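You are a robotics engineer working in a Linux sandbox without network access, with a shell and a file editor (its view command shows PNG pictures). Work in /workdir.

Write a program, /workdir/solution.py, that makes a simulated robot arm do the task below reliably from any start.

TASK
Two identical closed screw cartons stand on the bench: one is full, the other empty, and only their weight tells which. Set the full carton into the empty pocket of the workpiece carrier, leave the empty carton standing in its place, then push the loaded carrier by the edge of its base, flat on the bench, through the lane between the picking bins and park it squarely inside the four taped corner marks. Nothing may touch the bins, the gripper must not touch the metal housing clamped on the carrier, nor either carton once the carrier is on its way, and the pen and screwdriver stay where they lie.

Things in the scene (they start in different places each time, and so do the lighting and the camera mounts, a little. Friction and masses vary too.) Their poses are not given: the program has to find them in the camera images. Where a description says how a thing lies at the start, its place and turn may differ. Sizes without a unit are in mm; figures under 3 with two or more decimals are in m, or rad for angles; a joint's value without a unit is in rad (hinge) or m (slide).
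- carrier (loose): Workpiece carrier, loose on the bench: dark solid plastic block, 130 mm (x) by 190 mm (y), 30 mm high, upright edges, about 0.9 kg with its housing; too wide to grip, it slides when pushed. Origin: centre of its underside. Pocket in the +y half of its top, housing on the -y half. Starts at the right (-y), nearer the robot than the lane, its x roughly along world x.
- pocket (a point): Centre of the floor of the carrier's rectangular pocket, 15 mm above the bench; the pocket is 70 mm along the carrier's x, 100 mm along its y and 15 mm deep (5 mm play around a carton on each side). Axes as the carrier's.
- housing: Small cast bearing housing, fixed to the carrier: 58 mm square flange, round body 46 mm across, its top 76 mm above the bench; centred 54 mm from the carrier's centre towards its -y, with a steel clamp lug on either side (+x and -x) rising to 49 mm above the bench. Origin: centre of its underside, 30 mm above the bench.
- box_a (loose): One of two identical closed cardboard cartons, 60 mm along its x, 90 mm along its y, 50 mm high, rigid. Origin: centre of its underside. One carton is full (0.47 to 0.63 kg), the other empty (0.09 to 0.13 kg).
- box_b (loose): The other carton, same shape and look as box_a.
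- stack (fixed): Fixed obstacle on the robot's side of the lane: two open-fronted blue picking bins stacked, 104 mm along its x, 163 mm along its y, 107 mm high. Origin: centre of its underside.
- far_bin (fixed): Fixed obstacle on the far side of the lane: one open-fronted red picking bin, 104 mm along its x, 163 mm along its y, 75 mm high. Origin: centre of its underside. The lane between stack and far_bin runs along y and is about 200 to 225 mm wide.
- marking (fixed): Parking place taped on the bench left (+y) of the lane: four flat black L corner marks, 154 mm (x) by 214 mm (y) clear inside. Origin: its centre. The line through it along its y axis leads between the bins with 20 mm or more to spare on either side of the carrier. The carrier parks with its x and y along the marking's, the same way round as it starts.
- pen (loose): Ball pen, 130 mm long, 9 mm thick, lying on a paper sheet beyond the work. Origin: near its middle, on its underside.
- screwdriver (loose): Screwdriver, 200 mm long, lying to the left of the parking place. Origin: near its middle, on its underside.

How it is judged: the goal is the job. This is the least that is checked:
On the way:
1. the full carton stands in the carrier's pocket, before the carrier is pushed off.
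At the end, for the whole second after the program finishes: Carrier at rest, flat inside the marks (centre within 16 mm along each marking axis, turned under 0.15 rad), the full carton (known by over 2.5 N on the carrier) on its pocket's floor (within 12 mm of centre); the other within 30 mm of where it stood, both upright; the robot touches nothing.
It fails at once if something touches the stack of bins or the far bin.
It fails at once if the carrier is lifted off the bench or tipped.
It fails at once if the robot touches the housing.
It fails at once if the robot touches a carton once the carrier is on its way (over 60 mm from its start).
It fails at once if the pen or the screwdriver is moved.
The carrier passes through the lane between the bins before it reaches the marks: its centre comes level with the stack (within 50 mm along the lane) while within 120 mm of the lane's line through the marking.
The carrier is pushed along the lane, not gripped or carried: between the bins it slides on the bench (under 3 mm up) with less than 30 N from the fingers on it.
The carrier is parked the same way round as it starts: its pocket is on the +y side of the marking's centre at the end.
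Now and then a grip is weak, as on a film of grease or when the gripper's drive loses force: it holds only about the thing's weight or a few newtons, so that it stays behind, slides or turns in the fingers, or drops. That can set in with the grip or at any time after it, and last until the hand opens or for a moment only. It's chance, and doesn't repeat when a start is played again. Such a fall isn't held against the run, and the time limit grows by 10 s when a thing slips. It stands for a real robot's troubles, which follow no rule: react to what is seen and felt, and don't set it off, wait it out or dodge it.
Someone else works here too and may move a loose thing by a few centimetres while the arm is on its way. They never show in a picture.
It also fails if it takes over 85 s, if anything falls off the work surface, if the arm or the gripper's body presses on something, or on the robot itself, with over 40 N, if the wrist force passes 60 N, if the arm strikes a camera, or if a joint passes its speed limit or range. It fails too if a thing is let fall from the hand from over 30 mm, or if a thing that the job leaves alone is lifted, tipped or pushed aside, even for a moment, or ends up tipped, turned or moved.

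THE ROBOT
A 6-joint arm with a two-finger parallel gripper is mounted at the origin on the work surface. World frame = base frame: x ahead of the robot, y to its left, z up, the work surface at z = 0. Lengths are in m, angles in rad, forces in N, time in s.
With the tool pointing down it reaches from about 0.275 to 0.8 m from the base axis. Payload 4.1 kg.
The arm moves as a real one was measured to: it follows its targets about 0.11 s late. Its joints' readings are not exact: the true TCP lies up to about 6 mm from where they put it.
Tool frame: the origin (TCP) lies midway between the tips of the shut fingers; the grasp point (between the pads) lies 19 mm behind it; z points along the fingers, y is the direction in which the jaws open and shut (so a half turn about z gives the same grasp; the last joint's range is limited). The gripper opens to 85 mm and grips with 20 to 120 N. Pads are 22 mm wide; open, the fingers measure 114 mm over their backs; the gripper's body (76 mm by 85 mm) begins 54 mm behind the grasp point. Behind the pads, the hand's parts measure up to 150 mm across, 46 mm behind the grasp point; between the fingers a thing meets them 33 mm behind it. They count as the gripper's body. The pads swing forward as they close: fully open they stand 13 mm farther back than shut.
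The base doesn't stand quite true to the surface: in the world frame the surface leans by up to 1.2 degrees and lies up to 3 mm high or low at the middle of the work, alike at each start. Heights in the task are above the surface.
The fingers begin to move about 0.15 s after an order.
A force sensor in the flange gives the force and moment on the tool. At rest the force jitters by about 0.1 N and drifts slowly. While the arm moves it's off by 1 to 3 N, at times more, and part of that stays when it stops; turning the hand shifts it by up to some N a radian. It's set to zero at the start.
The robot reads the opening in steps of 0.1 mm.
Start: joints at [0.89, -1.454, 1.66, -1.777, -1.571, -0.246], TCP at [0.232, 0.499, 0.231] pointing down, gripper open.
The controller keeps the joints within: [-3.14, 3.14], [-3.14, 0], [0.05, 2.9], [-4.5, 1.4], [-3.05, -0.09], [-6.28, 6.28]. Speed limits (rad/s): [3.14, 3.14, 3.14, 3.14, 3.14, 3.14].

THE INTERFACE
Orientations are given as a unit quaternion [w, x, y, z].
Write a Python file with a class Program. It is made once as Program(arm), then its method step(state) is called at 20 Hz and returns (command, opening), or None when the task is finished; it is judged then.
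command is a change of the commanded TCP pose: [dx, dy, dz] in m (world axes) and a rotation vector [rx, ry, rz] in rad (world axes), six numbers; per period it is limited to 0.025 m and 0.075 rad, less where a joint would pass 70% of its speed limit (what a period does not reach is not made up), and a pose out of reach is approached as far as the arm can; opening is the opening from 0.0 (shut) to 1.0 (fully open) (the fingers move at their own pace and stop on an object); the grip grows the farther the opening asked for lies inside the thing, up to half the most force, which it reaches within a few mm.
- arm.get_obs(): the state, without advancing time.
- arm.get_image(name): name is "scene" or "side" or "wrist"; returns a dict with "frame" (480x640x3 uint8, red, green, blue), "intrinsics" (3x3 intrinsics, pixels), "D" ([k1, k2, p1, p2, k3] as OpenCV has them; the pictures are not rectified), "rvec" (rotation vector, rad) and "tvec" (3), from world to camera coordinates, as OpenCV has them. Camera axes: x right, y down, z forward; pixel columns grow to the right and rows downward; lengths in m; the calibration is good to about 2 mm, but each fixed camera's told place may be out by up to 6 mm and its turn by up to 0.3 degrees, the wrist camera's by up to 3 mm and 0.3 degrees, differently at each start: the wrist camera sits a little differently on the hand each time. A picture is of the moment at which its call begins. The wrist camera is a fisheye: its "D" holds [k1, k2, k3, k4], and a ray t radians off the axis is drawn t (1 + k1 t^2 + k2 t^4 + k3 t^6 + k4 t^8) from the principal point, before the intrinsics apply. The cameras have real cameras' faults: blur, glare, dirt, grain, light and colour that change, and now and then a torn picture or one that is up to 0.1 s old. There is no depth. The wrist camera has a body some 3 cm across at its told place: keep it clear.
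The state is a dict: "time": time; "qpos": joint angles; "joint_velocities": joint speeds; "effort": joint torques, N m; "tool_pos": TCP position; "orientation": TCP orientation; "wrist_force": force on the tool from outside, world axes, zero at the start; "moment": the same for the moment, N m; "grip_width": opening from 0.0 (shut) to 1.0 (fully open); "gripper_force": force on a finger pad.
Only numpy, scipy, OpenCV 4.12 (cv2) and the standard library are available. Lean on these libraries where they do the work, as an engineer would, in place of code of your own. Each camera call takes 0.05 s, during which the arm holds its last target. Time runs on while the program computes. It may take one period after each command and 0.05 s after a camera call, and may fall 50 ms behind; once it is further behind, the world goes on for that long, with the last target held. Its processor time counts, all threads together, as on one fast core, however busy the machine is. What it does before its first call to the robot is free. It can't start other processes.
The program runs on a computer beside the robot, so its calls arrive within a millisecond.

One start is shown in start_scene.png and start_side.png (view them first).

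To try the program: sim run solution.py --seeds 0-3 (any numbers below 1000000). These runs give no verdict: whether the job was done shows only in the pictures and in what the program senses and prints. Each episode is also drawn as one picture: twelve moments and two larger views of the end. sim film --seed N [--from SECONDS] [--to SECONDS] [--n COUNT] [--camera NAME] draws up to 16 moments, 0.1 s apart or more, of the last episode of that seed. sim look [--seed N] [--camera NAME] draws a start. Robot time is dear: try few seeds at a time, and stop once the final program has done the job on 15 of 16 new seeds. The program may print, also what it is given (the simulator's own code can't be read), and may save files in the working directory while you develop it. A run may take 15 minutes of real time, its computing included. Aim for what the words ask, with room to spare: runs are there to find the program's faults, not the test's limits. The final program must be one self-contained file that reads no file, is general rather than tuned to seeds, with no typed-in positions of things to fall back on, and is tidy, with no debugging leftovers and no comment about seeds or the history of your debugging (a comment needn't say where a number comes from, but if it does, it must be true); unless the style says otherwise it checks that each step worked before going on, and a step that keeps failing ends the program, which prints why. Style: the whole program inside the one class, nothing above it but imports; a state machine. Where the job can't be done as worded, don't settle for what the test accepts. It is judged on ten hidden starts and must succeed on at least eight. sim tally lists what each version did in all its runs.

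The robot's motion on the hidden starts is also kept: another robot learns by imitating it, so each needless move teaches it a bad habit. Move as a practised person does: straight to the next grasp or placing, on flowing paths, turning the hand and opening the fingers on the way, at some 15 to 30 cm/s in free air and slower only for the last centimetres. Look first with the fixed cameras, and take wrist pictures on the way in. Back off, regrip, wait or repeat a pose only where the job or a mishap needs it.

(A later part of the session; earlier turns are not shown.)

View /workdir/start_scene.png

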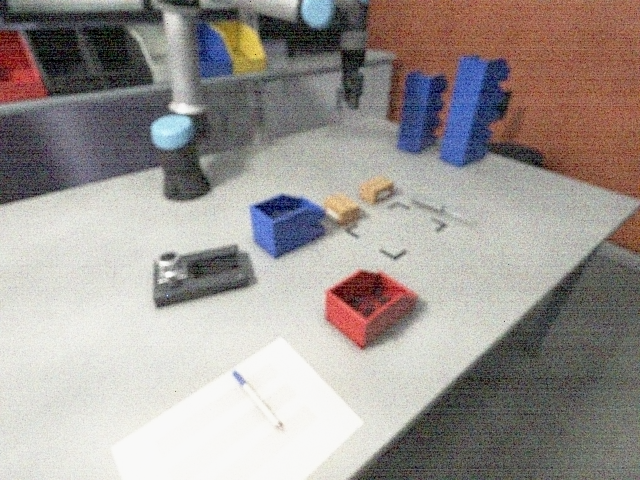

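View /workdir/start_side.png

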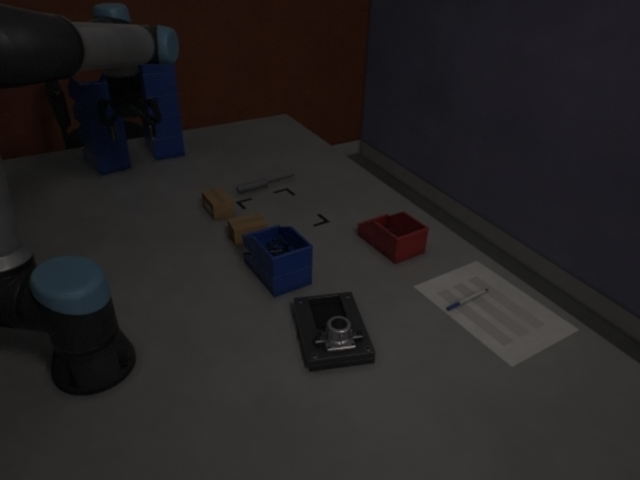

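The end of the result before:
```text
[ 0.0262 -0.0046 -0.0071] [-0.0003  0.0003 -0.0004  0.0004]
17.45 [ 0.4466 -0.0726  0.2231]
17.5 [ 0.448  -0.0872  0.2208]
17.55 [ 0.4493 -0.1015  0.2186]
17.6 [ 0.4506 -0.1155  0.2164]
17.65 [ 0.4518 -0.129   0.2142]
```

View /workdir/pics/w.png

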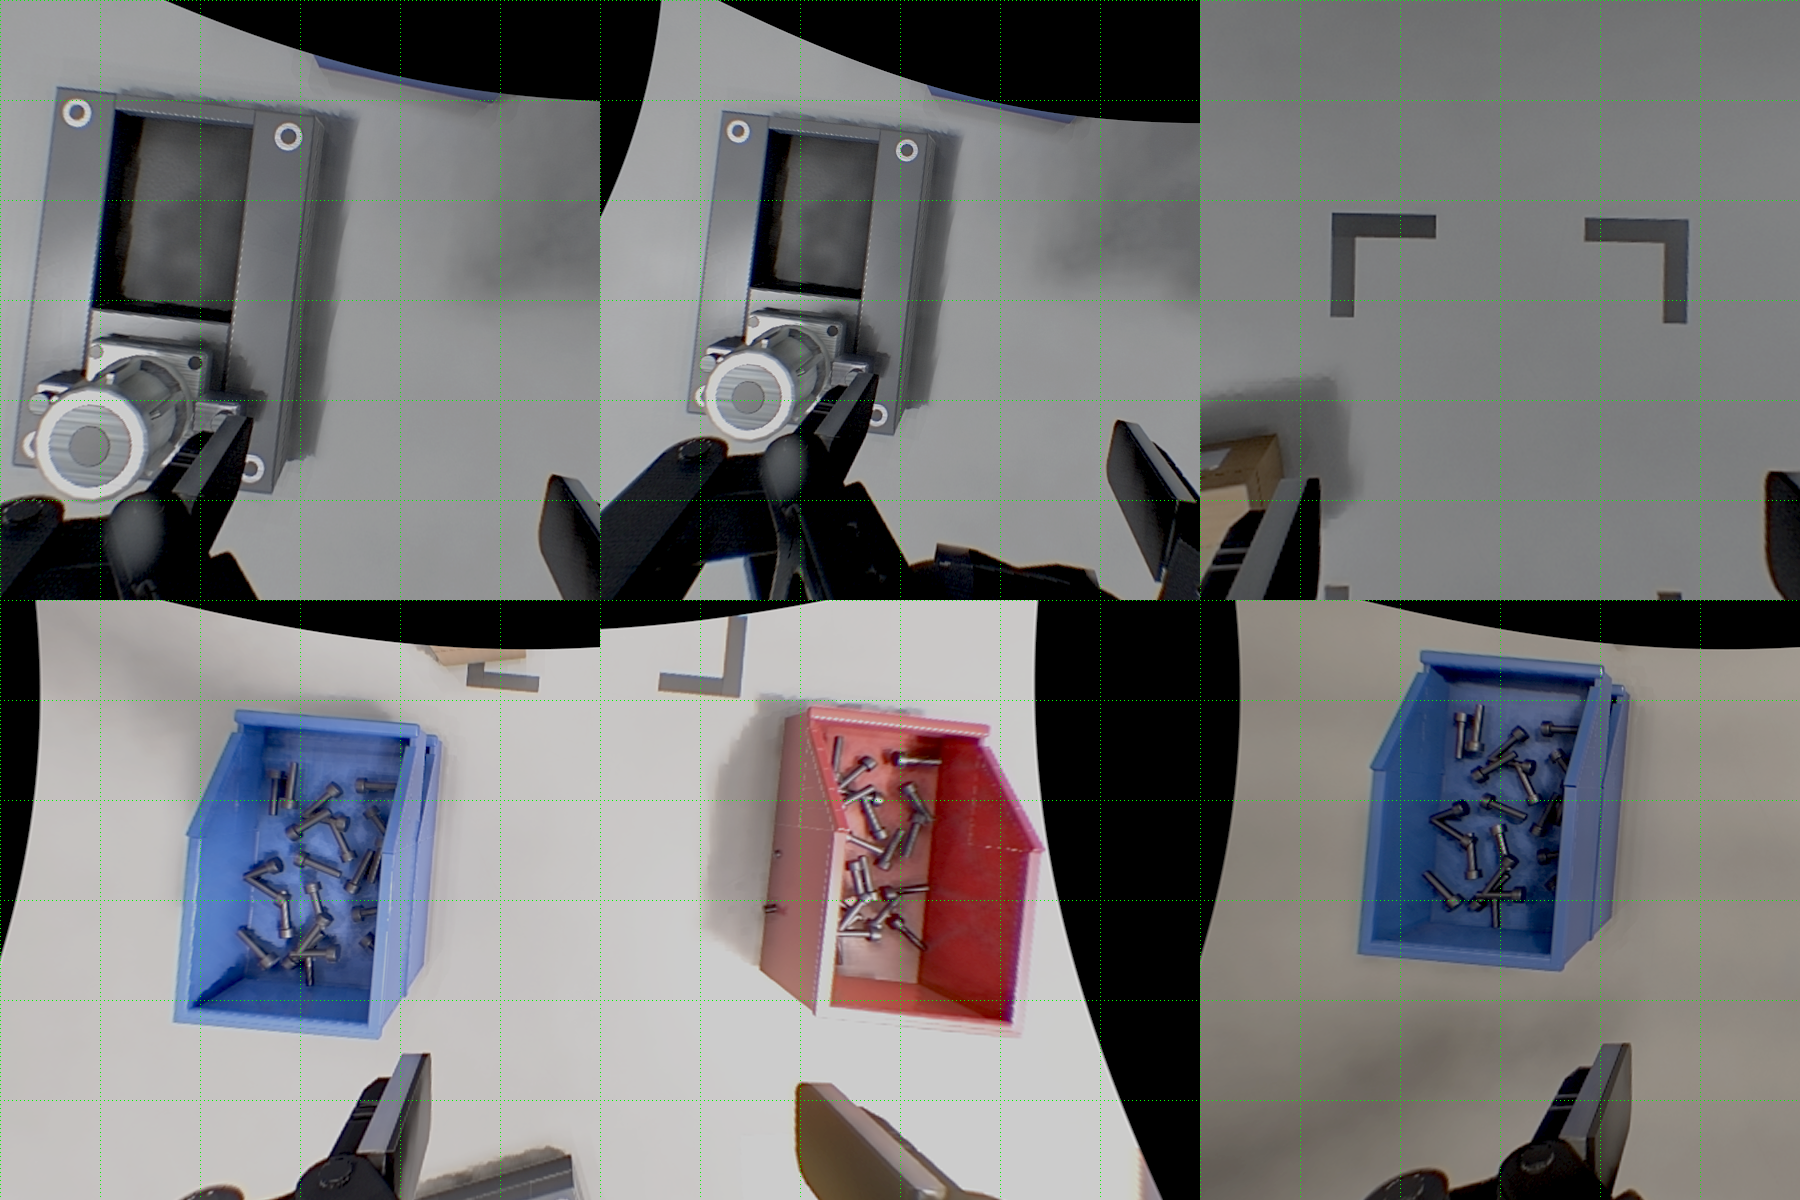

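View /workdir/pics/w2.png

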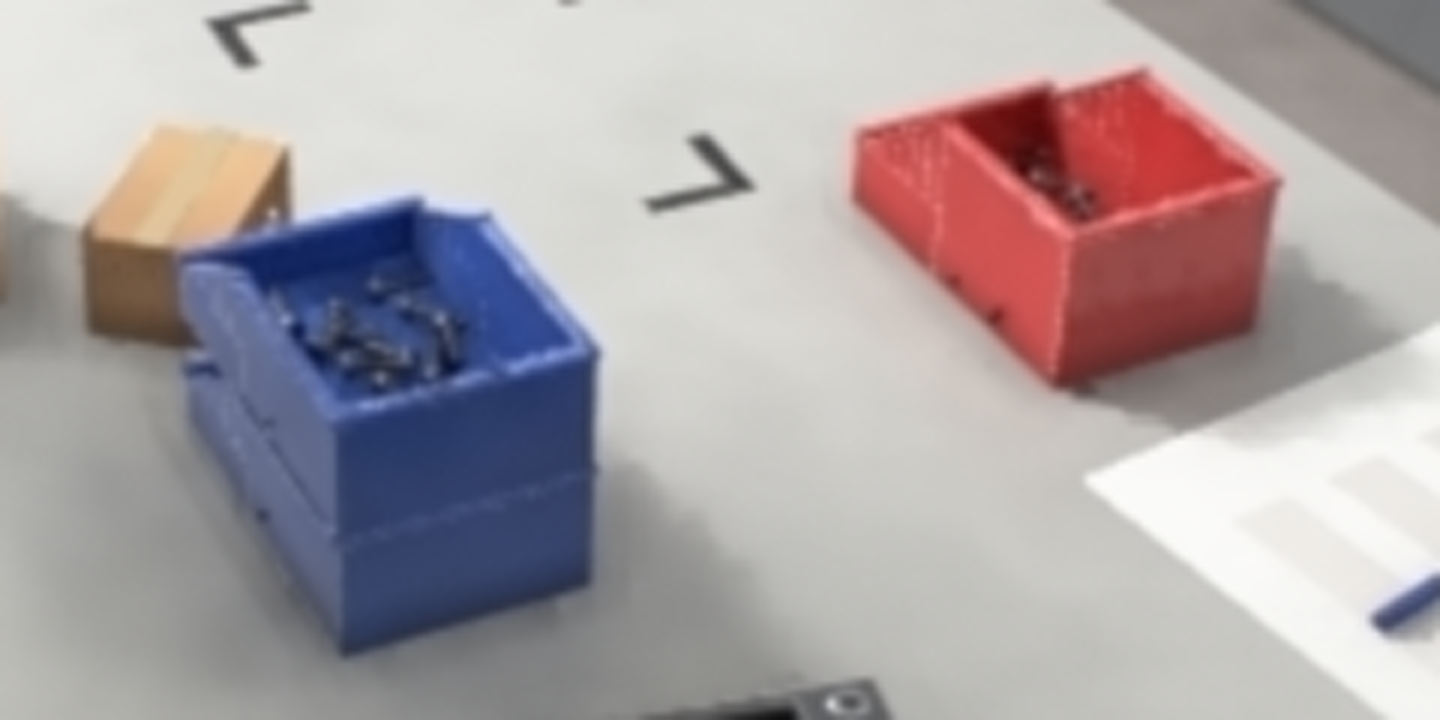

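```bash
cd /workdir; mkdir -p src; cat > src/vision.py <<'E'
    # ------------------------------------------------------------ geometry

    @staticmethod
    def frame(x=0.0, y=0.0, yaw=0.0, z=0.0, pitch=0.0):
        """4x4 pose; a positive pitch lifts the frame's x axis."""
        c, s, cp, sp = np.cos(yaw), np.sin(yaw), np.cos(pitch), np.sin(pitch)
        return np.array([[c * cp, -s, -c * sp, x], [s * cp, c, -s * sp, y],
                         [sp, 0, cp, z], [0, 0, 0, 1]])

    @staticmethod
    def unframe(T):
        """(x, y, yaw, z, pitch) of a 4x4 pose."""
        return np.array([T[0, 3], T[1, 3], np.arctan2(-T[0, 1], T[1, 1]), T[2, 3],
                         np.arctan2(T[2, 0], T[2, 2])])

    @staticmethod
    def apply(T, points):
        return points @ T[:3, :3].T + T[:3, 3]

    @staticmethod
    def wrap(angle, period=2 * np.pi):
        return (angle + period / 2) % period - period / 2

    @staticmethod
    def compose(a, b):
        """Planar poses b, given in the frames a, in the outer frame."""
        a, b = np.asarray(a, float), np.asarray(b, float)
        c, s = np.cos(a[..., 2]), np.sin(a[..., 2])
        return np.stack([a[..., 0] + c * b[..., 0] - s * b[..., 1],
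                         a[..., 1] + s * b[..., 0] + c * b[..., 1], a[..., 2] + b[..., 2]], -1)

    @staticmethod
    def relative(a, b):
        """Planar poses b as seen from the frames a."""
        a = np.asarray(a, float)
        d, c, s = b - a, np.cos(a[..., 2]), np.sin(a[..., 2])
        return np.stack([c * d[..., 0] + s * d[..., 1], c * d[..., 1] - s * d[..., 0], d[..., 2]], -1)

    # -------------------------------------------------------------- models

    def build_models(self):
        """Edge models of the things, from outlines in mm. The carton's x is its long axis."""
        def rect(hx, hy, z, y=0):
            return [(-hx, y - hy, z), (hx, y - hy, z), (hx, y + hy, z), (-hx, y + hy, z), (-hx, y - hy, z)]

        def ring(x, y, z, r, n):
            return [(x + r * np.cos(a), y + r * np.sin(a), z) for a in np.linspace(0, 2 * np.pi, n + 1)]

        def block(hx, hy, z):
            return [rect(hx, hy, z), rect(hx, hy, 0)] + [[(x, y, 0), (x, y, z)] for x, y, _ in rect(hx, hy, 0)[:4]]

        def model(lines, top, solids, channels, tint=None, spacing=5):
            points, tangents = [], []
            for line in lines:
                for a, b in pairwise(np.array(line, float)):
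                    length = np.linalg.norm(b - a)
                    n = max(1, round(length / spacing))
                    points += [a + (b - a) * (i + 0.5) / n for i in range(n)]
                    tangents += [(b - a) / length] * n
            return SimpleNamespace(points=np.array(points) / 1000, tangents=np.array(tangents), top=top / 1000,
                                   solids=np.reshape(solids, (-1, 2, 3)) / 1000,
                                   channels=np.float32(channels), tint=tint)

        def picking_bin(z, tint):
            rim = [(-52, 12, z), (-52, -81.5, z), (52, -81.5, z), (52, 12, z)]
            foot = [(-49, 70, 0), (-49, -78.5, 0), (49, -78.5, 0), (49, 70, 0)]
            posts = [[(x, -78.5, 0), (x, -78.5, z - 8)] for x in (-49, 49)]
            solids = [(-49, -78.5, 0), (49, 12, z), (-49, 12, 0), (49, 78, z - 30)]
            return model([rim, foot] + posts, z, solids, (0.15, 1, 1), tint, 6)

        signs = [(-1, -1), (1, -1), (1, 1), (-1, 1)]
        corner = [(77, 107), (37, 107), (37, 119), (89, 119), (89, 67), (77, 67), (77, 107)]
        return {
            "carton": model(block(45, 30, 50), 50, [(-45, -30, 0), (45, 30, 50)], (0.4, 1, 1), "card", 4),
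            "carrier": model(block(65, 95, 30) + [rect(35, 50, 30, 1000 * self.POCKET_Y), ring(0, -54, 76, 22.5, 20)]
                             + [ring(54 * i, 84 * j, 30.5, 7, 10) for i, j in signs], 30,
                             [(-65, -95, 0), (65, 95, 30), (-23, -77, 30), (23, -31, 75),
                              (-50, -62, 30), (50, -46, 49)], (1, 0.3, 0.3)),
            "marking": model([[(i * x, j * y, 0) for x, y in corner] for i, j in signs], 0, [], (1, 0, 0), "dark"),
            "stack": picking_bin(107, "blue"),
            "far_bin": picking_bin(75, "red"),
        }

    def solids(self, kind, T):
        return [(T, low, high) for low, high in self.models[kind].solids]

    def hand_solids(self, T, opening):
        """Boxes around the fingers and the gripper's body, in the frame with z up the hand."""
        inner, tip = self.STROKE / 2 * opening, self.tip_setback(opening)
        boxes = [((-0.014, inner - 0.002, tip - 0.003), (0.014, inner + 0.017, 0.06)),
                 ((-0.014, -inner - 0.017, tip - 0.003), (0.014, 0.002 - inner, 0.06)),
                 ((-0.021, -0.08, tip + 0.04), (0.021, 0.08, 0.13)),
                 ((-0.04, -0.045, 0.075), (0.04, 0.045, 0.13))]
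        return [(T, np.array(low), np.array(high)) for low, high in boxes]

    @staticmethod
    def tip_setback(opening):
        """How far behind the TCP the fingertips stand."""
        return 0.013 * max(opening, 0.0) ** 2.3

    # -------------------------------------------------------------- vision

    def make_view(self, name, shot):
        """Camera pose in the bench frame, and the picture as log brightness and two log colour ratios."""
        T = np.eye(4)
        T[:3, :3], T[:3, 3] = cv2.Rodrigues(shot["rvec"])[0], shot["tvec"]
        T = T @ self.bench
        image, fisheye = shot["frame"], name == "wrist"
        if not fisheye:
            image = cv2.medianBlur(cv2.undistort(image, shot["intrinsics"], shot["D"]), 3)
        image = cv2.GaussianBlur(image.astype(np.float32), (0, 0), 1.0 if fisheye else 0.7)
        bench = np.s_[:300:8, ::8] if fisheye else np.s_[200::8, ::8]
        image = cv2.log(image + np.float32(0.12 * np.median(image[bench]) + 2))
        image = cv2.transform(image, np.float32([[1 / 3, 1 / 3, 1 / 3], [1, 0, -1], [-0.5, 1, -0.5]]))
        return SimpleNamespace(T=T, eye=np.linalg.inv(T)[:3, 3], K=shot["intrinsics"], D=shot["D"], fisheye=fisheye,
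                               image=image, white=np.median(image[bench], axis=(0, 1)), solids=[])

    def project(self, view, points):
        local = self.apply(view.T, points)
        rays = local[:, :2] / np.maximum(local[:, 2:], 1e-3)
        if view.fisheye:
            return cv2.fisheye.distortPoints(rays[None], view.K, view.D)[0]
        return rays @ view.K[:2, :2].T + view.K[:2, 2]

    def visible(self, view, points, pixels, solids):
        """Which points lie in the picture with none of the boxes in front of them."""
        seen = np.all((pixels > 4) & (pixels < (635, 475)), axis=1)
        for T, low, high in view.solids + solids:
            eye = (view.eye - T[:3, 3]) @ T[:3, :3]
            rays = T[:3, :3].T @ (points - view.eye).T + 1e-12
            a, b = (low + 3e-4 - eye)[:, None] / rays, (high - 3e-4 - eye)[:, None] / rays
            enter, leave = np.minimum(a, b).max(0), np.maximum(a, b).min(0)
            seen &= ~((enter < leave) & (enter < 1) & (leave > 0))
        return seen

    @staticmethod
    def tint(name, image):
        """How much each pixel of a white-balanced bird's-eye picture has the named look, 0 to 1."""
        light, warm, green = cv2.split(image)
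        if name == "dark":
            return np.clip(cv2.morphologyEx(light, cv2.MORPH_BLACKHAT, np.ones((9, 9), np.uint8)) / 0.25, 0, 1)
        if name == "card":
            return np.clip(warm / 0.3 - 0.3, 0, 1) * np.clip(2 + green / 0.08, 0, 1)
        if name == "red":
            return np.clip(warm / 0.3 - 0.5, 0, 1) * np.clip(-green / 0.12 - 0.7, 0, 1)
        return np.clip(-warm / 0.3 - 0.7, 0, 1)

    def birds_eye(self, view, low, high, z, cell, solids):
        """The picture laid onto a level plane, and which of its cells the camera sees."""
        x, y = np.meshgrid(np.arange(low[0], high[0], cell), np.arange(low[1], high[1], cell))
        points = np.column_stack([x.ravel(), y.ravel(), np.full(x.size, z)])
        pixels = self.project(view, points)
        image = cv2.blur(view.image, (3, 3)) if view.fisheye else view.image
        image = cv2.remap(image, np.float32(pixels).reshape(*x.shape, 2), None, cv2.INTER_LINEAR,
                          borderMode=cv2.BORDER_REPLICATE)
        return image - view.white, np.float32(self.visible(view, points, pixels, solids)).reshape(x.shape)

    def search(self, kind, views, low, high, yaws, solids=(), z=0.0, avoid=()):
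        """Best planar pose in a region, by matching the outline and colour of a thing's top from above."""
        model = self.models[kind]
        cell = 0.0025 if views[0].fisheye else 0.004
        on_top = np.abs(model.points[:, 2] - model.top) < 1e-3
        points, tangents = model.points[on_top], model.tangents[on_top]
        radius = int(np.linalg.norm(points[:, :2], axis=1).max() / cell) + 2
        evidence = 0
        for view in views:
            image, seen = self.birds_eye(view, np.subtract(low, radius * cell), np.add(high, radius * cell),
                                         z + model.top, cell, list(solids))
            gx, gy = (cv2.Sobel(image, -1, *axis, scale=1 / 8) * model.channels for axis in ((1, 0), (0, 1)))
            power = (gx * gx + gy * gy).sum(2) + 0.05 ** 2
            layers = [(gy * gy - gx * gx).sum(2) / power, -2 * (gx * gy).sum(2) / power]
            layers.append(self.tint(model.tint, image) - 0.5 if model.tint else 0 * power)
            evidence = evidence + cv2.merge([layer * seen for layer in layers]) / len(views)
        evidence = cv2.GaussianBlur(evidence, (0, 0), 0.8)
        best = (-np.inf, None)
        for yaw in yaws:
            turn = self.frame(yaw=yaw)
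            cells = np.int32(np.round(self.apply(turn, points)[:, :2] / cell)) + radius
            along = self.apply(turn, tangents)
            twice = 2 * np.arctan2(along[:, 1], along[:, 0])
            template = np.zeros((2 * radius + 1, 2 * radius + 1, 3), np.float32)
            np.add.at(template[..., :2], (cells[:, 1], cells[:, 0]),
                      np.column_stack([np.cos(twice), np.sin(twice)]) / len(cells))
            face = np.zeros(template.shape[:2], np.float32)
            cv2.fillPoly(face, np.split(cells, 4) if kind == "marking" else [cv2.convexHull(cells)], 1)
            template[..., 2] = face / face.sum()
            scores = cv2.matchTemplate(evidence, template, cv2.TM_CCORR)
            for other in avoid:
                cv2.circle(scores, np.int32((other[:2] - low) / cell).tolist(), int(0.055 / cell), -9, -1)
            _, score, _, spot = cv2.minMaxLoc(scores)
            if score > best[0]:
                best = (score, np.array([*(low + cell * np.array(spot)), yaw]))
        return best

    def fit(self, kind, view, T, solids=(), free=(0, 1, 5), reach=None):
        """Pull a model's edges onto the picture's. free picks among shifts along and turns about its axes.

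        Gives the pose, the share of the visible edge points that found an edge, and how
        loosely those fix the pose (m per pixel of error, in the worst direction)."""
        model, free = self.models[kind], list(free)
        lever = np.array([1, 1, 1, 0.06, 0.06, 0.06])[free]
        result = SimpleNamespace(T=T, share=0.0, slack=np.inf)
        for span in (reach or (14 if view.fisheye else 6), 4):
            points = self.apply(T, model.points)
            pixels = self.project(view, points)
            keep = self.visible(view, points, pixels, list(solids) + self.solids(kind, T))
            if keep.sum() < 16:
                return result
            local, pixels = model.points[keep], pixels[keep]
            moves = ([model.tangents[keep]] + [np.eye(3)[i] if i < 3 else np.cross(np.eye(3)[i - 3], local)
                                               for i in free])
            rates = [(self.project(view, self.apply(T, local + 1e-5 * m)) - pixels) / 1e-5 for m in moves]
            normals = rates[0][:, ::-1] * (1, -1) / (np.linalg.norm(rates[0], axis=1, keepdims=True) + 1e-9)
            J = np.column_stack([(rate * normals).sum(1) for rate in rates[1:]]) / lever
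            offsets = np.arange(-span - 2, span + 3)
            profile = cv2.remap(view.image, np.float32(pixels[:, None] + offsets[:, None] * normals[:, None]),
                                None, cv2.INTER_LINEAR, borderMode=cv2.BORDER_REPLICATE)
            slope = np.linalg.norm((profile[:, 2:] - profile[:, :-2]) * model.channels, axis=2) / 2
            before, here, after = slope[:, :-2], slope[:, 1:-1], slope[:, 2:]
            places = offsets[2:-2] + 0.5 * (after - before) / np.maximum(2 * here - before - after, 1e-6)
            floor = max(0.012, 1.5 * np.percentile(slope, 25)) if span > 4 else floor
            strength = ((here >= before) & (here > after)) * here ** 2 / (here ** 2 + floor ** 2)
            step, rows = np.zeros(len(free)), np.arange(len(J))
            for width in np.geomspace(span * 0.6, 1.2, 7):
                vote = strength * np.exp(-0.5 * ((places - (J @ step)[:, None]) / width) ** 2)
                pick = vote.argmax(1)
                weight = vote[rows, pick]
                normal = J.T @ (J * weight[:, None]) + np.eye(len(free)) / 0.004 ** 2
                step = np.linalg.solve(normal, J.T @ (weight * places[rows, pick]))
            twist, move = np.zeros(6), np.eye(4)
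            twist[free] = step / lever
            move[:3, :3], move[:3, 3] = cv2.Rodrigues(twist[3:])[0], twist[:3]
            T = T @ move
        return SimpleNamespace(T=T, share=np.mean(weight > 0.35), slack=np.linalg.eigvalsh(normal)[0] ** -0.5)

    def locate(self, kind, views, low, high, yaws, solids=(), avoid=()):
        """Search the fixed cameras' pictures for a thing and average their fits; None if it isn't there."""
        score, pose = self.search(kind, views, low, high, yaws, solids, avoid=avoid)
        fits = [self.fit(kind, view, self.frame(*pose), solids) for view in views]
        self.dbg = (score, pose, fits)  #DBG
        fits = [f for f in fits if f.share > 0.4 and f.slack < 0.002]
        if score < self.MIN_SCORE[kind] or not fits:
            return None
        shifts = np.array([self.unframe(f.T)[:3] - pose for f in fits])
        shifts[:, 2] = self.wrap(shifts[:, 2])
        return pose + np.average(shifts, axis=0, weights=[f.share / (f.slack + 0.001) for f in fits])

    def find_pen(self, views, solids):
        """The pen's blue cap is the only blue on the bench apart from the stack; None if it isn't seen."""
        low, high, cell = np.array([0.5, -0.55]), np.array([0.95, self.fixed["far_bin"][1] - 0.085]), 0.003
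        blue = []
        for view in views:
            image, seen = self.birds_eye(view, low, high, 0.005, cell, solids)
            blue.append(cv2.GaussianBlur(self.tint("blue", image) * seen, (0, 0), 2.5))
        _, score, _, spot = cv2.minMaxLoc(np.sqrt(blue[0] * blue[1]))
        return low + cell * np.array(spot) if score > 0.03 else None
E
cat > src/head0.py <<'E'
from collections import deque
from itertools import pairwise
from types import SimpleNamespace
import cv2, numpy as np
from scipy.spatial.transform import Rotation
class Program:
    POCKET_Y=.037; STROKE=.085
    MIN_SCORE=dict(carton=0,carrier=0,marking=-9,stack=0,far_bin=0)
    def __init__(self):
        self.bench=np.eye(4); self.bench[:3,:3]=Rotation.from_rotvec([-.0046,-.0262,0]).as_matrix(); self.bench[2,3]=-.0071
        self.models=self.build_models()
E
cat src/head0.py src/vision.py > vis0.py
cat > t1.py <<'E'
import pickle,glob,cv2,numpy as np,time,sys
cv2.setNumThreads(1)
from vis0 import Program
np.set_printoptions(precision=3,suppress=True,linewidth=160)
P=Program()
def draw(P,img,v,kind,T,sol=[],k=2):
    p=P.apply(T,P.models[kind].points);u=P.project(v,p);ok=P.visible(v,p,u,sol+P.solids(kind,T))
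    for a in u[ok]: cv2.circle(img,tuple(np.int32((a+.5)*k)),1,(0,255,0),-1)
def scan(P,V,verbose=True):
    out={};sol=[];lo,hi=np.array([.2,-.5]),np.array([.9,.62]);
    for name,kind,lo,hi,yaws in [('stack','stack',(.25,-.2),(.65,.35),np.arange(-.3,.31,.075)),('far_bin','far_bin',(.55,-.2),(.95,.35),np.arange(-.3,.31,.075)),
        ('carrier','carrier',(.25,-.5),(.7,0),np.arange(-.8,.81,.08)),('a','carton',(.2,.1),(.7,.65),np.arange(0,3.14,.15)),('b','carton',(.2,.1),(.7,.65),np.arange(0,3.14,.15)),('marking','marking',None,None,None)]:
        if name=='marking':
            m=(out['stack']+out['far_bin'])/2; lo=m[:2]+(-.07,.1);hi=m[:2]+(.07,.35);yaws=m[2]+np.arange(-.12,.13,.04)
        t=time.process_time()
        q=P.locate(kind,V,np.array(lo),np.array(hi),yaws,sol,avoid=[out['a']] if name=='b' else [])
        s,p0,f=P.dbg
        if verbose: print(f'  {name:8s}',q,'score %.2f'%s,[('%.2f %.4f'%(x.share,x.slack)) for x in f],(P.unframe(f[0].T)-P.unframe(f[1].T))[:3],'%.0fms'%(1e3*(time.process_time()-t)))
        if q is None: q=p0
        out[name]=q; sol=sol+P.solids(kind,P.frame(*q))
    P.fixed=out; out['pen']=P.find_pen(V,sol)
    return out,sol
if __name__=='__main__':
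  D=[pickle.load(open(f,'rb')) for f in sorted(glob.glob('d/g*.pkl'))]
  ims=[]
  for i,d in enumerate(D):
    V=[P.make_view(n,d[n]) for n in('scene','side')];print(i)
    out,sol=scan(P,V);print('  pen',out.pop('pen'))
    row=[]
    for v,n in zip(V,('scene','side')):
        img=d[n]['frame'][:,:,::-1];img=np.uint8(np.clip(img*(140/np.median(img[200:])),0,255));img=cv2.resize(img,None,fx=2,fy=2)
        for k,q in out.items(): draw(P,img,v,'carton' if k in 'ab' else k,P.frame(*q),sol)
        row.append(img[280:800,140:900] if n=='scene' else img[300:820,340:1000])
    ims.append(np.hstack(row))
  for j in range(len(ims)//4): cv2.imwrite(f'pics/o{j}.png',np.vstack(ims[j*4:j*4+4]))
E
OMP_NUM_THREADS=1 python3 t1.py
```

View /workdir/pics/o1.png

```text
0
  stack    [ 0.427 -0.04  -0.072] score 0.72 ['0.62 0.0007', '0.89 0.0005'] [-0.001 -0.001 -0.006] 44ms
  far_bin  [ 0.745 -0.046 -0.126] score 0.91 ['0.77 0.0004', '0.87 0.0006'] [-0.001 -0.004  0.04 ] 44ms
  carrier  [ 0.58  -0.282  0.183] score 0.54 ['0.78 0.0002', '0.91 0.0002'] [ 0.002  0.001 -0.008] 91ms
  a        [0.533 0.271 0.566] score 0.59 ['0.82 0.0009', '0.90 0.0008'] [ 0.004 -0.006 -0.051] 81ms
  b        [0.42  0.416 0.597] score 0.32 ['0.82 0.0011', '0.85 0.0010'] [ 0.005 -0.007  0.039] 79ms
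  marking  [ 0.595  0.192 -0.094] score 0.44 ['1.00 0.0004', '0.92 0.0008'] [ 0.001 -0.003 -0.001] 28ms
  pen [ 0.716 -0.241]
1
  stack    [0.437 0.032 0.011] score 0.59 ['0.63 0.0007', '0.87 0.0006'] [ 0.006  0.006 -0.027] 41ms
  far_bin  [ 0.744  0.03  -0.004] score 0.73 ['0.73 0.0004', '0.82 0.0006'] [0.012 0.008 0.064] 43ms
  carrier  [ 0.431 -0.263  0.057] score 0.39 ['0.73 0.0003', '0.87 0.0002'] [ 0.011  0.004 -0.019] 92ms
  a        [0.347 0.289 0.986] score 0.47 ['0.93 0.0009', '0.89 0.0007'] [ 0.011  0.004 -0.075] 81ms
  b        [0.484 0.4   2.655] score 0.44 ['0.78 0.0010', '0.98 0.0008'] [ 0.011  0.004 -0.085] 81ms
  marking  [0.588 0.252 0.014] score 0.27 ['0.96 0.0005', '1.00 0.0007'] [0.011 0.009 0.001] 29ms
  pen [ 0.686 -0.208]
2
  stack    [ 0.447 -0.008  0.047] score 0.51 ['0.61 0.0007', '0.86 0.0005'] [0.01 0.01 0.  ] 41ms
  far_bin  [0.757 0.01  0.063] score 0.58 ['0.68 0.0004', '0.68 0.0007'] [0.015 0.009 0.039] 43ms
  carrier  [ 0.407 -0.289 -0.122] score 0.33 ['0.49 0.0004', '0.89 0.0002'] [ 0.008 -0.002 -0.115] 94ms
  a        [0.502 0.465 2.512] score 0.40 ['0.73 0.0011', '0.92 0.0009'] [ 0.013  0.007 -0.101] 80ms
  b        [0.408 0.321 1.263] score 0.36 ['0.76 0.0013', '0.91 0.0008'] [ 0.014  0.005 -0.255] 81ms
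  marking  [0.574 0.218 0.082] score 0.23 ['0.68 0.0005', '0.99 0.0006'] [0.001 0.008 0.019] 29ms
  pen [ 0.707 -0.223]
3
  stack    [ 0.451  0.032 -0.086] score 0.74 ['0.89 0.0007', '0.81 0.0006'] [ 0.004  0.007 -0.016] 40ms
  far_bin  [ 0.774  0.036 -0.083] score 0.53 ['0.79 0.0004', '0.76 0.0007'] [0.01  0.008 0.037] 42ms
  carrier  [ 0.444 -0.244 -0.277] score 0.41 ['0.74 0.0003', '0.90 0.0002'] [0.003 0.004 0.   ] 91ms
  a        [0.362 0.278 1.197] score 0.42 ['0.62 0.0012', '1.00 0.0007'] [-0.002  0.01  -0.096] 79ms
  b        [0.45  0.198 0.793] score 0.42 ['0.89 0.0009', '0.93 0.0008'] [ 0.001  0.01  -0.021] 81ms
  marking  [ 0.624  0.274 -0.124] score 0.21 ['0.82 0.0005', '1.00 0.0007'] [0.006 0.013 0.003] 29ms
  pen [ 0.746 -0.214]
4
  stack    [ 0.449  0.002 -0.071] score 0.90 ['0.80 0.0007', '0.90 0.0006'] [ 0.004  0.007 -0.004] 40ms
  far_bin  [ 0.764 -0.032 -0.111] score 0.90 ['0.72 0.0004', '0.91 0.0006'] [0.01  0.003 0.028] 41ms
  carrier  [ 0.559 -0.207  0.291] score 0.41 ['0.79 0.0002', '0.88 0.0002'] [0.007 0.005 0.014] 95ms
  a        [0.474 0.307 2.732] score 0.56 ['0.73 0.0009', '1.00 0.0010'] [ 0.003  0.005 -0.026] 79ms
  b        [0.395 0.43  1.993] score 0.49 ['0.81 0.0011', '0.90 0.0008'] [0.01  0.003 0.011] 80ms
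  marking  [ 0.621  0.23  -0.079] score 0.51 ['0.99 0.0004', '0.99 0.0007'] [0.007 0.008 0.002] 28ms
  pen [ 0.695 -0.208]
5
  stack    [ 0.46   0.059 -0.03 ] score 0.67 ['0.65 0.0007', '0.82 0.0006'] [ 0.009 -0.003  0.026] 40ms
  far_bin  [ 0.765  0.037 -0.086] score 0.67 ['0.79 0.0004', '0.88 0.0007'] [ 0.009 -0.001  0.071] 42ms
  carrier  [ 0.548 -0.235  0.504] score 0.46 ['0.77 0.0002', '0.86 0.0002'] [ 0.008 -0.     0.016] 90ms
  a        [0.478 0.335 0.787] score 0.23 ['0.69 0.0013', '0.42 0.0012'] [ 0.005  0.015 -0.269] 80ms
  b        [0.422 0.238 2.876] score 0.23 ['0.83 0.0008', '0.85 0.0008'] [ 0.009 -0.01  -0.131] 81ms
  marking  [ 0.617  0.31  -0.056] score 0.23 ['0.97 0.0005', '0.92 0.0008'] [ 0.007 -0.006  0.001] 29ms
  pen [ 0.758 -0.247]
6
  stack    [ 0.45   0.04  -0.022] score 0.77 ['0.59 0.0007', '0.89 0.0006'] [0.001 0.    0.001] 41ms
  far_bin  [ 0.776  0.041 -0.04 ] score 0.91 ['0.73 0.0004', '0.95 0.0007'] [0.007 0.    0.072] 42ms
  carrier  [ 0.434 -0.319  0.052] score 0.50 ['0.75 0.0003', '0.90 0.0002'] [ 0.006 -0.001  0.003] 91ms
  a        [0.516 0.441 0.903] score 0.56 ['0.77 0.0010', '0.93 0.0009'] [ 0.003 -0.005 -0.073] 78ms
  b        [0.366 0.327 2.22 ] score 0.54 ['0.84 0.0010', '0.95 0.0008'] [ 0.006 -0.003  0.079] 82ms
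  marking  [ 0.608  0.258 -0.002] score 0.62 ['1.00 0.0004', '1.00 0.0006'] [ 0.002 -0.001  0.008] 29ms
  pen [ 0.761 -0.181]
7
  stack    [ 0.424  0.165 -0.068] score 0.80 ['0.57 0.0010', '0.89 0.0007'] [ 0.013  0.001 -0.068] 41ms
  far_bin  [ 0.735  0.178 -0.007] score 0.72 ['0.68 0.0006', '0.85 0.0007'] [0.012 0.    0.03 ] 42ms
  carrier  [ 0.471 -0.317 -0.347] score 0.41 ['0.70 0.0003', '0.88 0.0002'] [ 0.007  0.001 -0.011] 91ms
  a        [0.492 0.47  0.843] score 0.42 ['0.76 0.0010', '0.82 0.0009'] [ 0.009  0.    -0.075] 80ms
  b        [0.521 0.281 2.476] score 0.34 ['0.81 0.0009', '0.80 0.0010'] [0.012 0.002 0.012] 81ms
  marking  [ 0.586  0.394 -0.082] score 0.21 ['0.80 0.0011', '0.99 0.0010'] [ 0.008  0.002 -0.05 ] 29ms
  pen None
8
  stack    [0.435 0.076 0.017] score 0.60 ['0.57 0.0008', '0.89 0.0006'] [ 0.016  0.012 -0.093] 41ms
  far_bin  [0.77  0.086 0.072] score 0.67 ['0.69 0.0005', '0.37 0.0013'] [-0.009  0.004  0.114] 44ms
  carrier  [ 0.52  -0.137 -0.084] score 0.29 ['0.76 0.0003', '0.47 0.0003'] [ 0.005  0.012 -0.019] 93ms
  a        [ 0.405  0.224 -0.154] score 0.41 ['0.64 0.0013', '0.58 0.0012'] [-0.002  0.005  0.159] 81ms
  b        [0.469 0.334 2.544] score 0.30 ['0.68 0.0010', '0.97 0.0009'] [ 0.027  0.001 -0.048] 83ms
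  marking  [0.576 0.317 0.04 ] score 0.17 ['0.91 0.0005', '0.88 0.0010'] [ 0.021  0.009 -0.012] 29ms
  pen [ 0.695 -0.262]
9
  stack    [ 0.428  0.035 -0.064] score 0.70 ['0.80 0.0007', '0.87 0.0006'] [ 0.011 -0.002 -0.013] 40ms
  far_bin  [ 0.74  -0.015 -0.048] score 0.59 ['0.84 0.0004', '0.83 0.0006'] [ 0.011 -0.     0.03 ] 42ms
  carrier  [ 0.399 -0.25  -0.15 ] score 0.42 ['0.76 0.0003', '0.89 0.0002'] [0.011 0.    0.002] 90ms
  a        [0.402 0.29  2.844] score 0.38 ['0.83 0.0009', '0.98 0.0007'] [ 0.01  -0.008 -0.074] 79ms
  b        [0.388 0.476 0.109] score 0.22 ['0.71 0.0015', '0.95 0.0009'] [ 0.014 -0.009 -0.057] 80ms
  marking  [ 0.595  0.282 -0.077] score 0.39 ['0.99 0.0004', '0.97 0.0006'] [ 0.009 -0.004  0.006] 29ms
  pen [ 0.707 -0.217]
10
  stack    [0.427 0.059 0.056] score 0.58 ['0.60 0.0007', '0.80 0.0006'] [ 0.007  0.003 -0.006] 40ms
  far_bin  [0.744 0.107 0.066] score 0.48 ['0.81 0.0005', '0.83 0.0007'] [0.012 0.002 0.05 ] 41ms
  carrier  [ 0.4   -0.283  0.018] score 0.44 ['0.78 0.0003', '0.94 0.0002'] [0.011 0.003 0.005] 90ms
  a        [0.474 0.284 0.521] score 0.36 ['0.73 0.0010', '0.86 0.0009'] [ 0.009  0.001 -0.109] 79ms
  b        [0.343 0.426 2.278] score 0.35 ['0.81 0.0012', '0.90 0.0011'] [ 0.011 -0.001  0.025] 79ms
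  marking  [0.562 0.302 0.02 ] score 0.32 ['0.93 0.0005', '1.00 0.0007'] [0.009 0.003 0.001] 30ms
  pen [ 0.728 -0.193]
11
  stack    [ 0.419  0.071 -0.076] score 0.93 ['0.74 0.0007', '0.93 0.0006'] [ 0.001 -0.005  0.002] 42ms
  far_bin  [ 0.729  0.078 -0.101] score 0.81 ['0.77 0.0004', '0.83 0.0007'] [ 0.001 -0.005  0.012] 44ms
  carrier  [ 0.435 -0.234 -0.281] score 0.47 ['0.77 0.0003', '0.88 0.0002'] [ 0.002 -0.005 -0.013] 90ms
  a        [0.343 0.312 0.525] score 0.54 ['0.84 0.0011', '0.95 0.0007'] [-0.    -0.01   0.136] 79ms
  b        [0.448 0.406 1.738] score 0.52 ['0.87 0.0009', '0.85 0.0008'] [ 0.003 -0.013  0.155] 81ms
  marking  [ 0.594  0.3   -0.085] score 0.44 ['0.97 0.0005', '1.00 0.0006'] [ 0.001 -0.01   0.   ] 28ms
  pen [ 0.704 -0.217]
```

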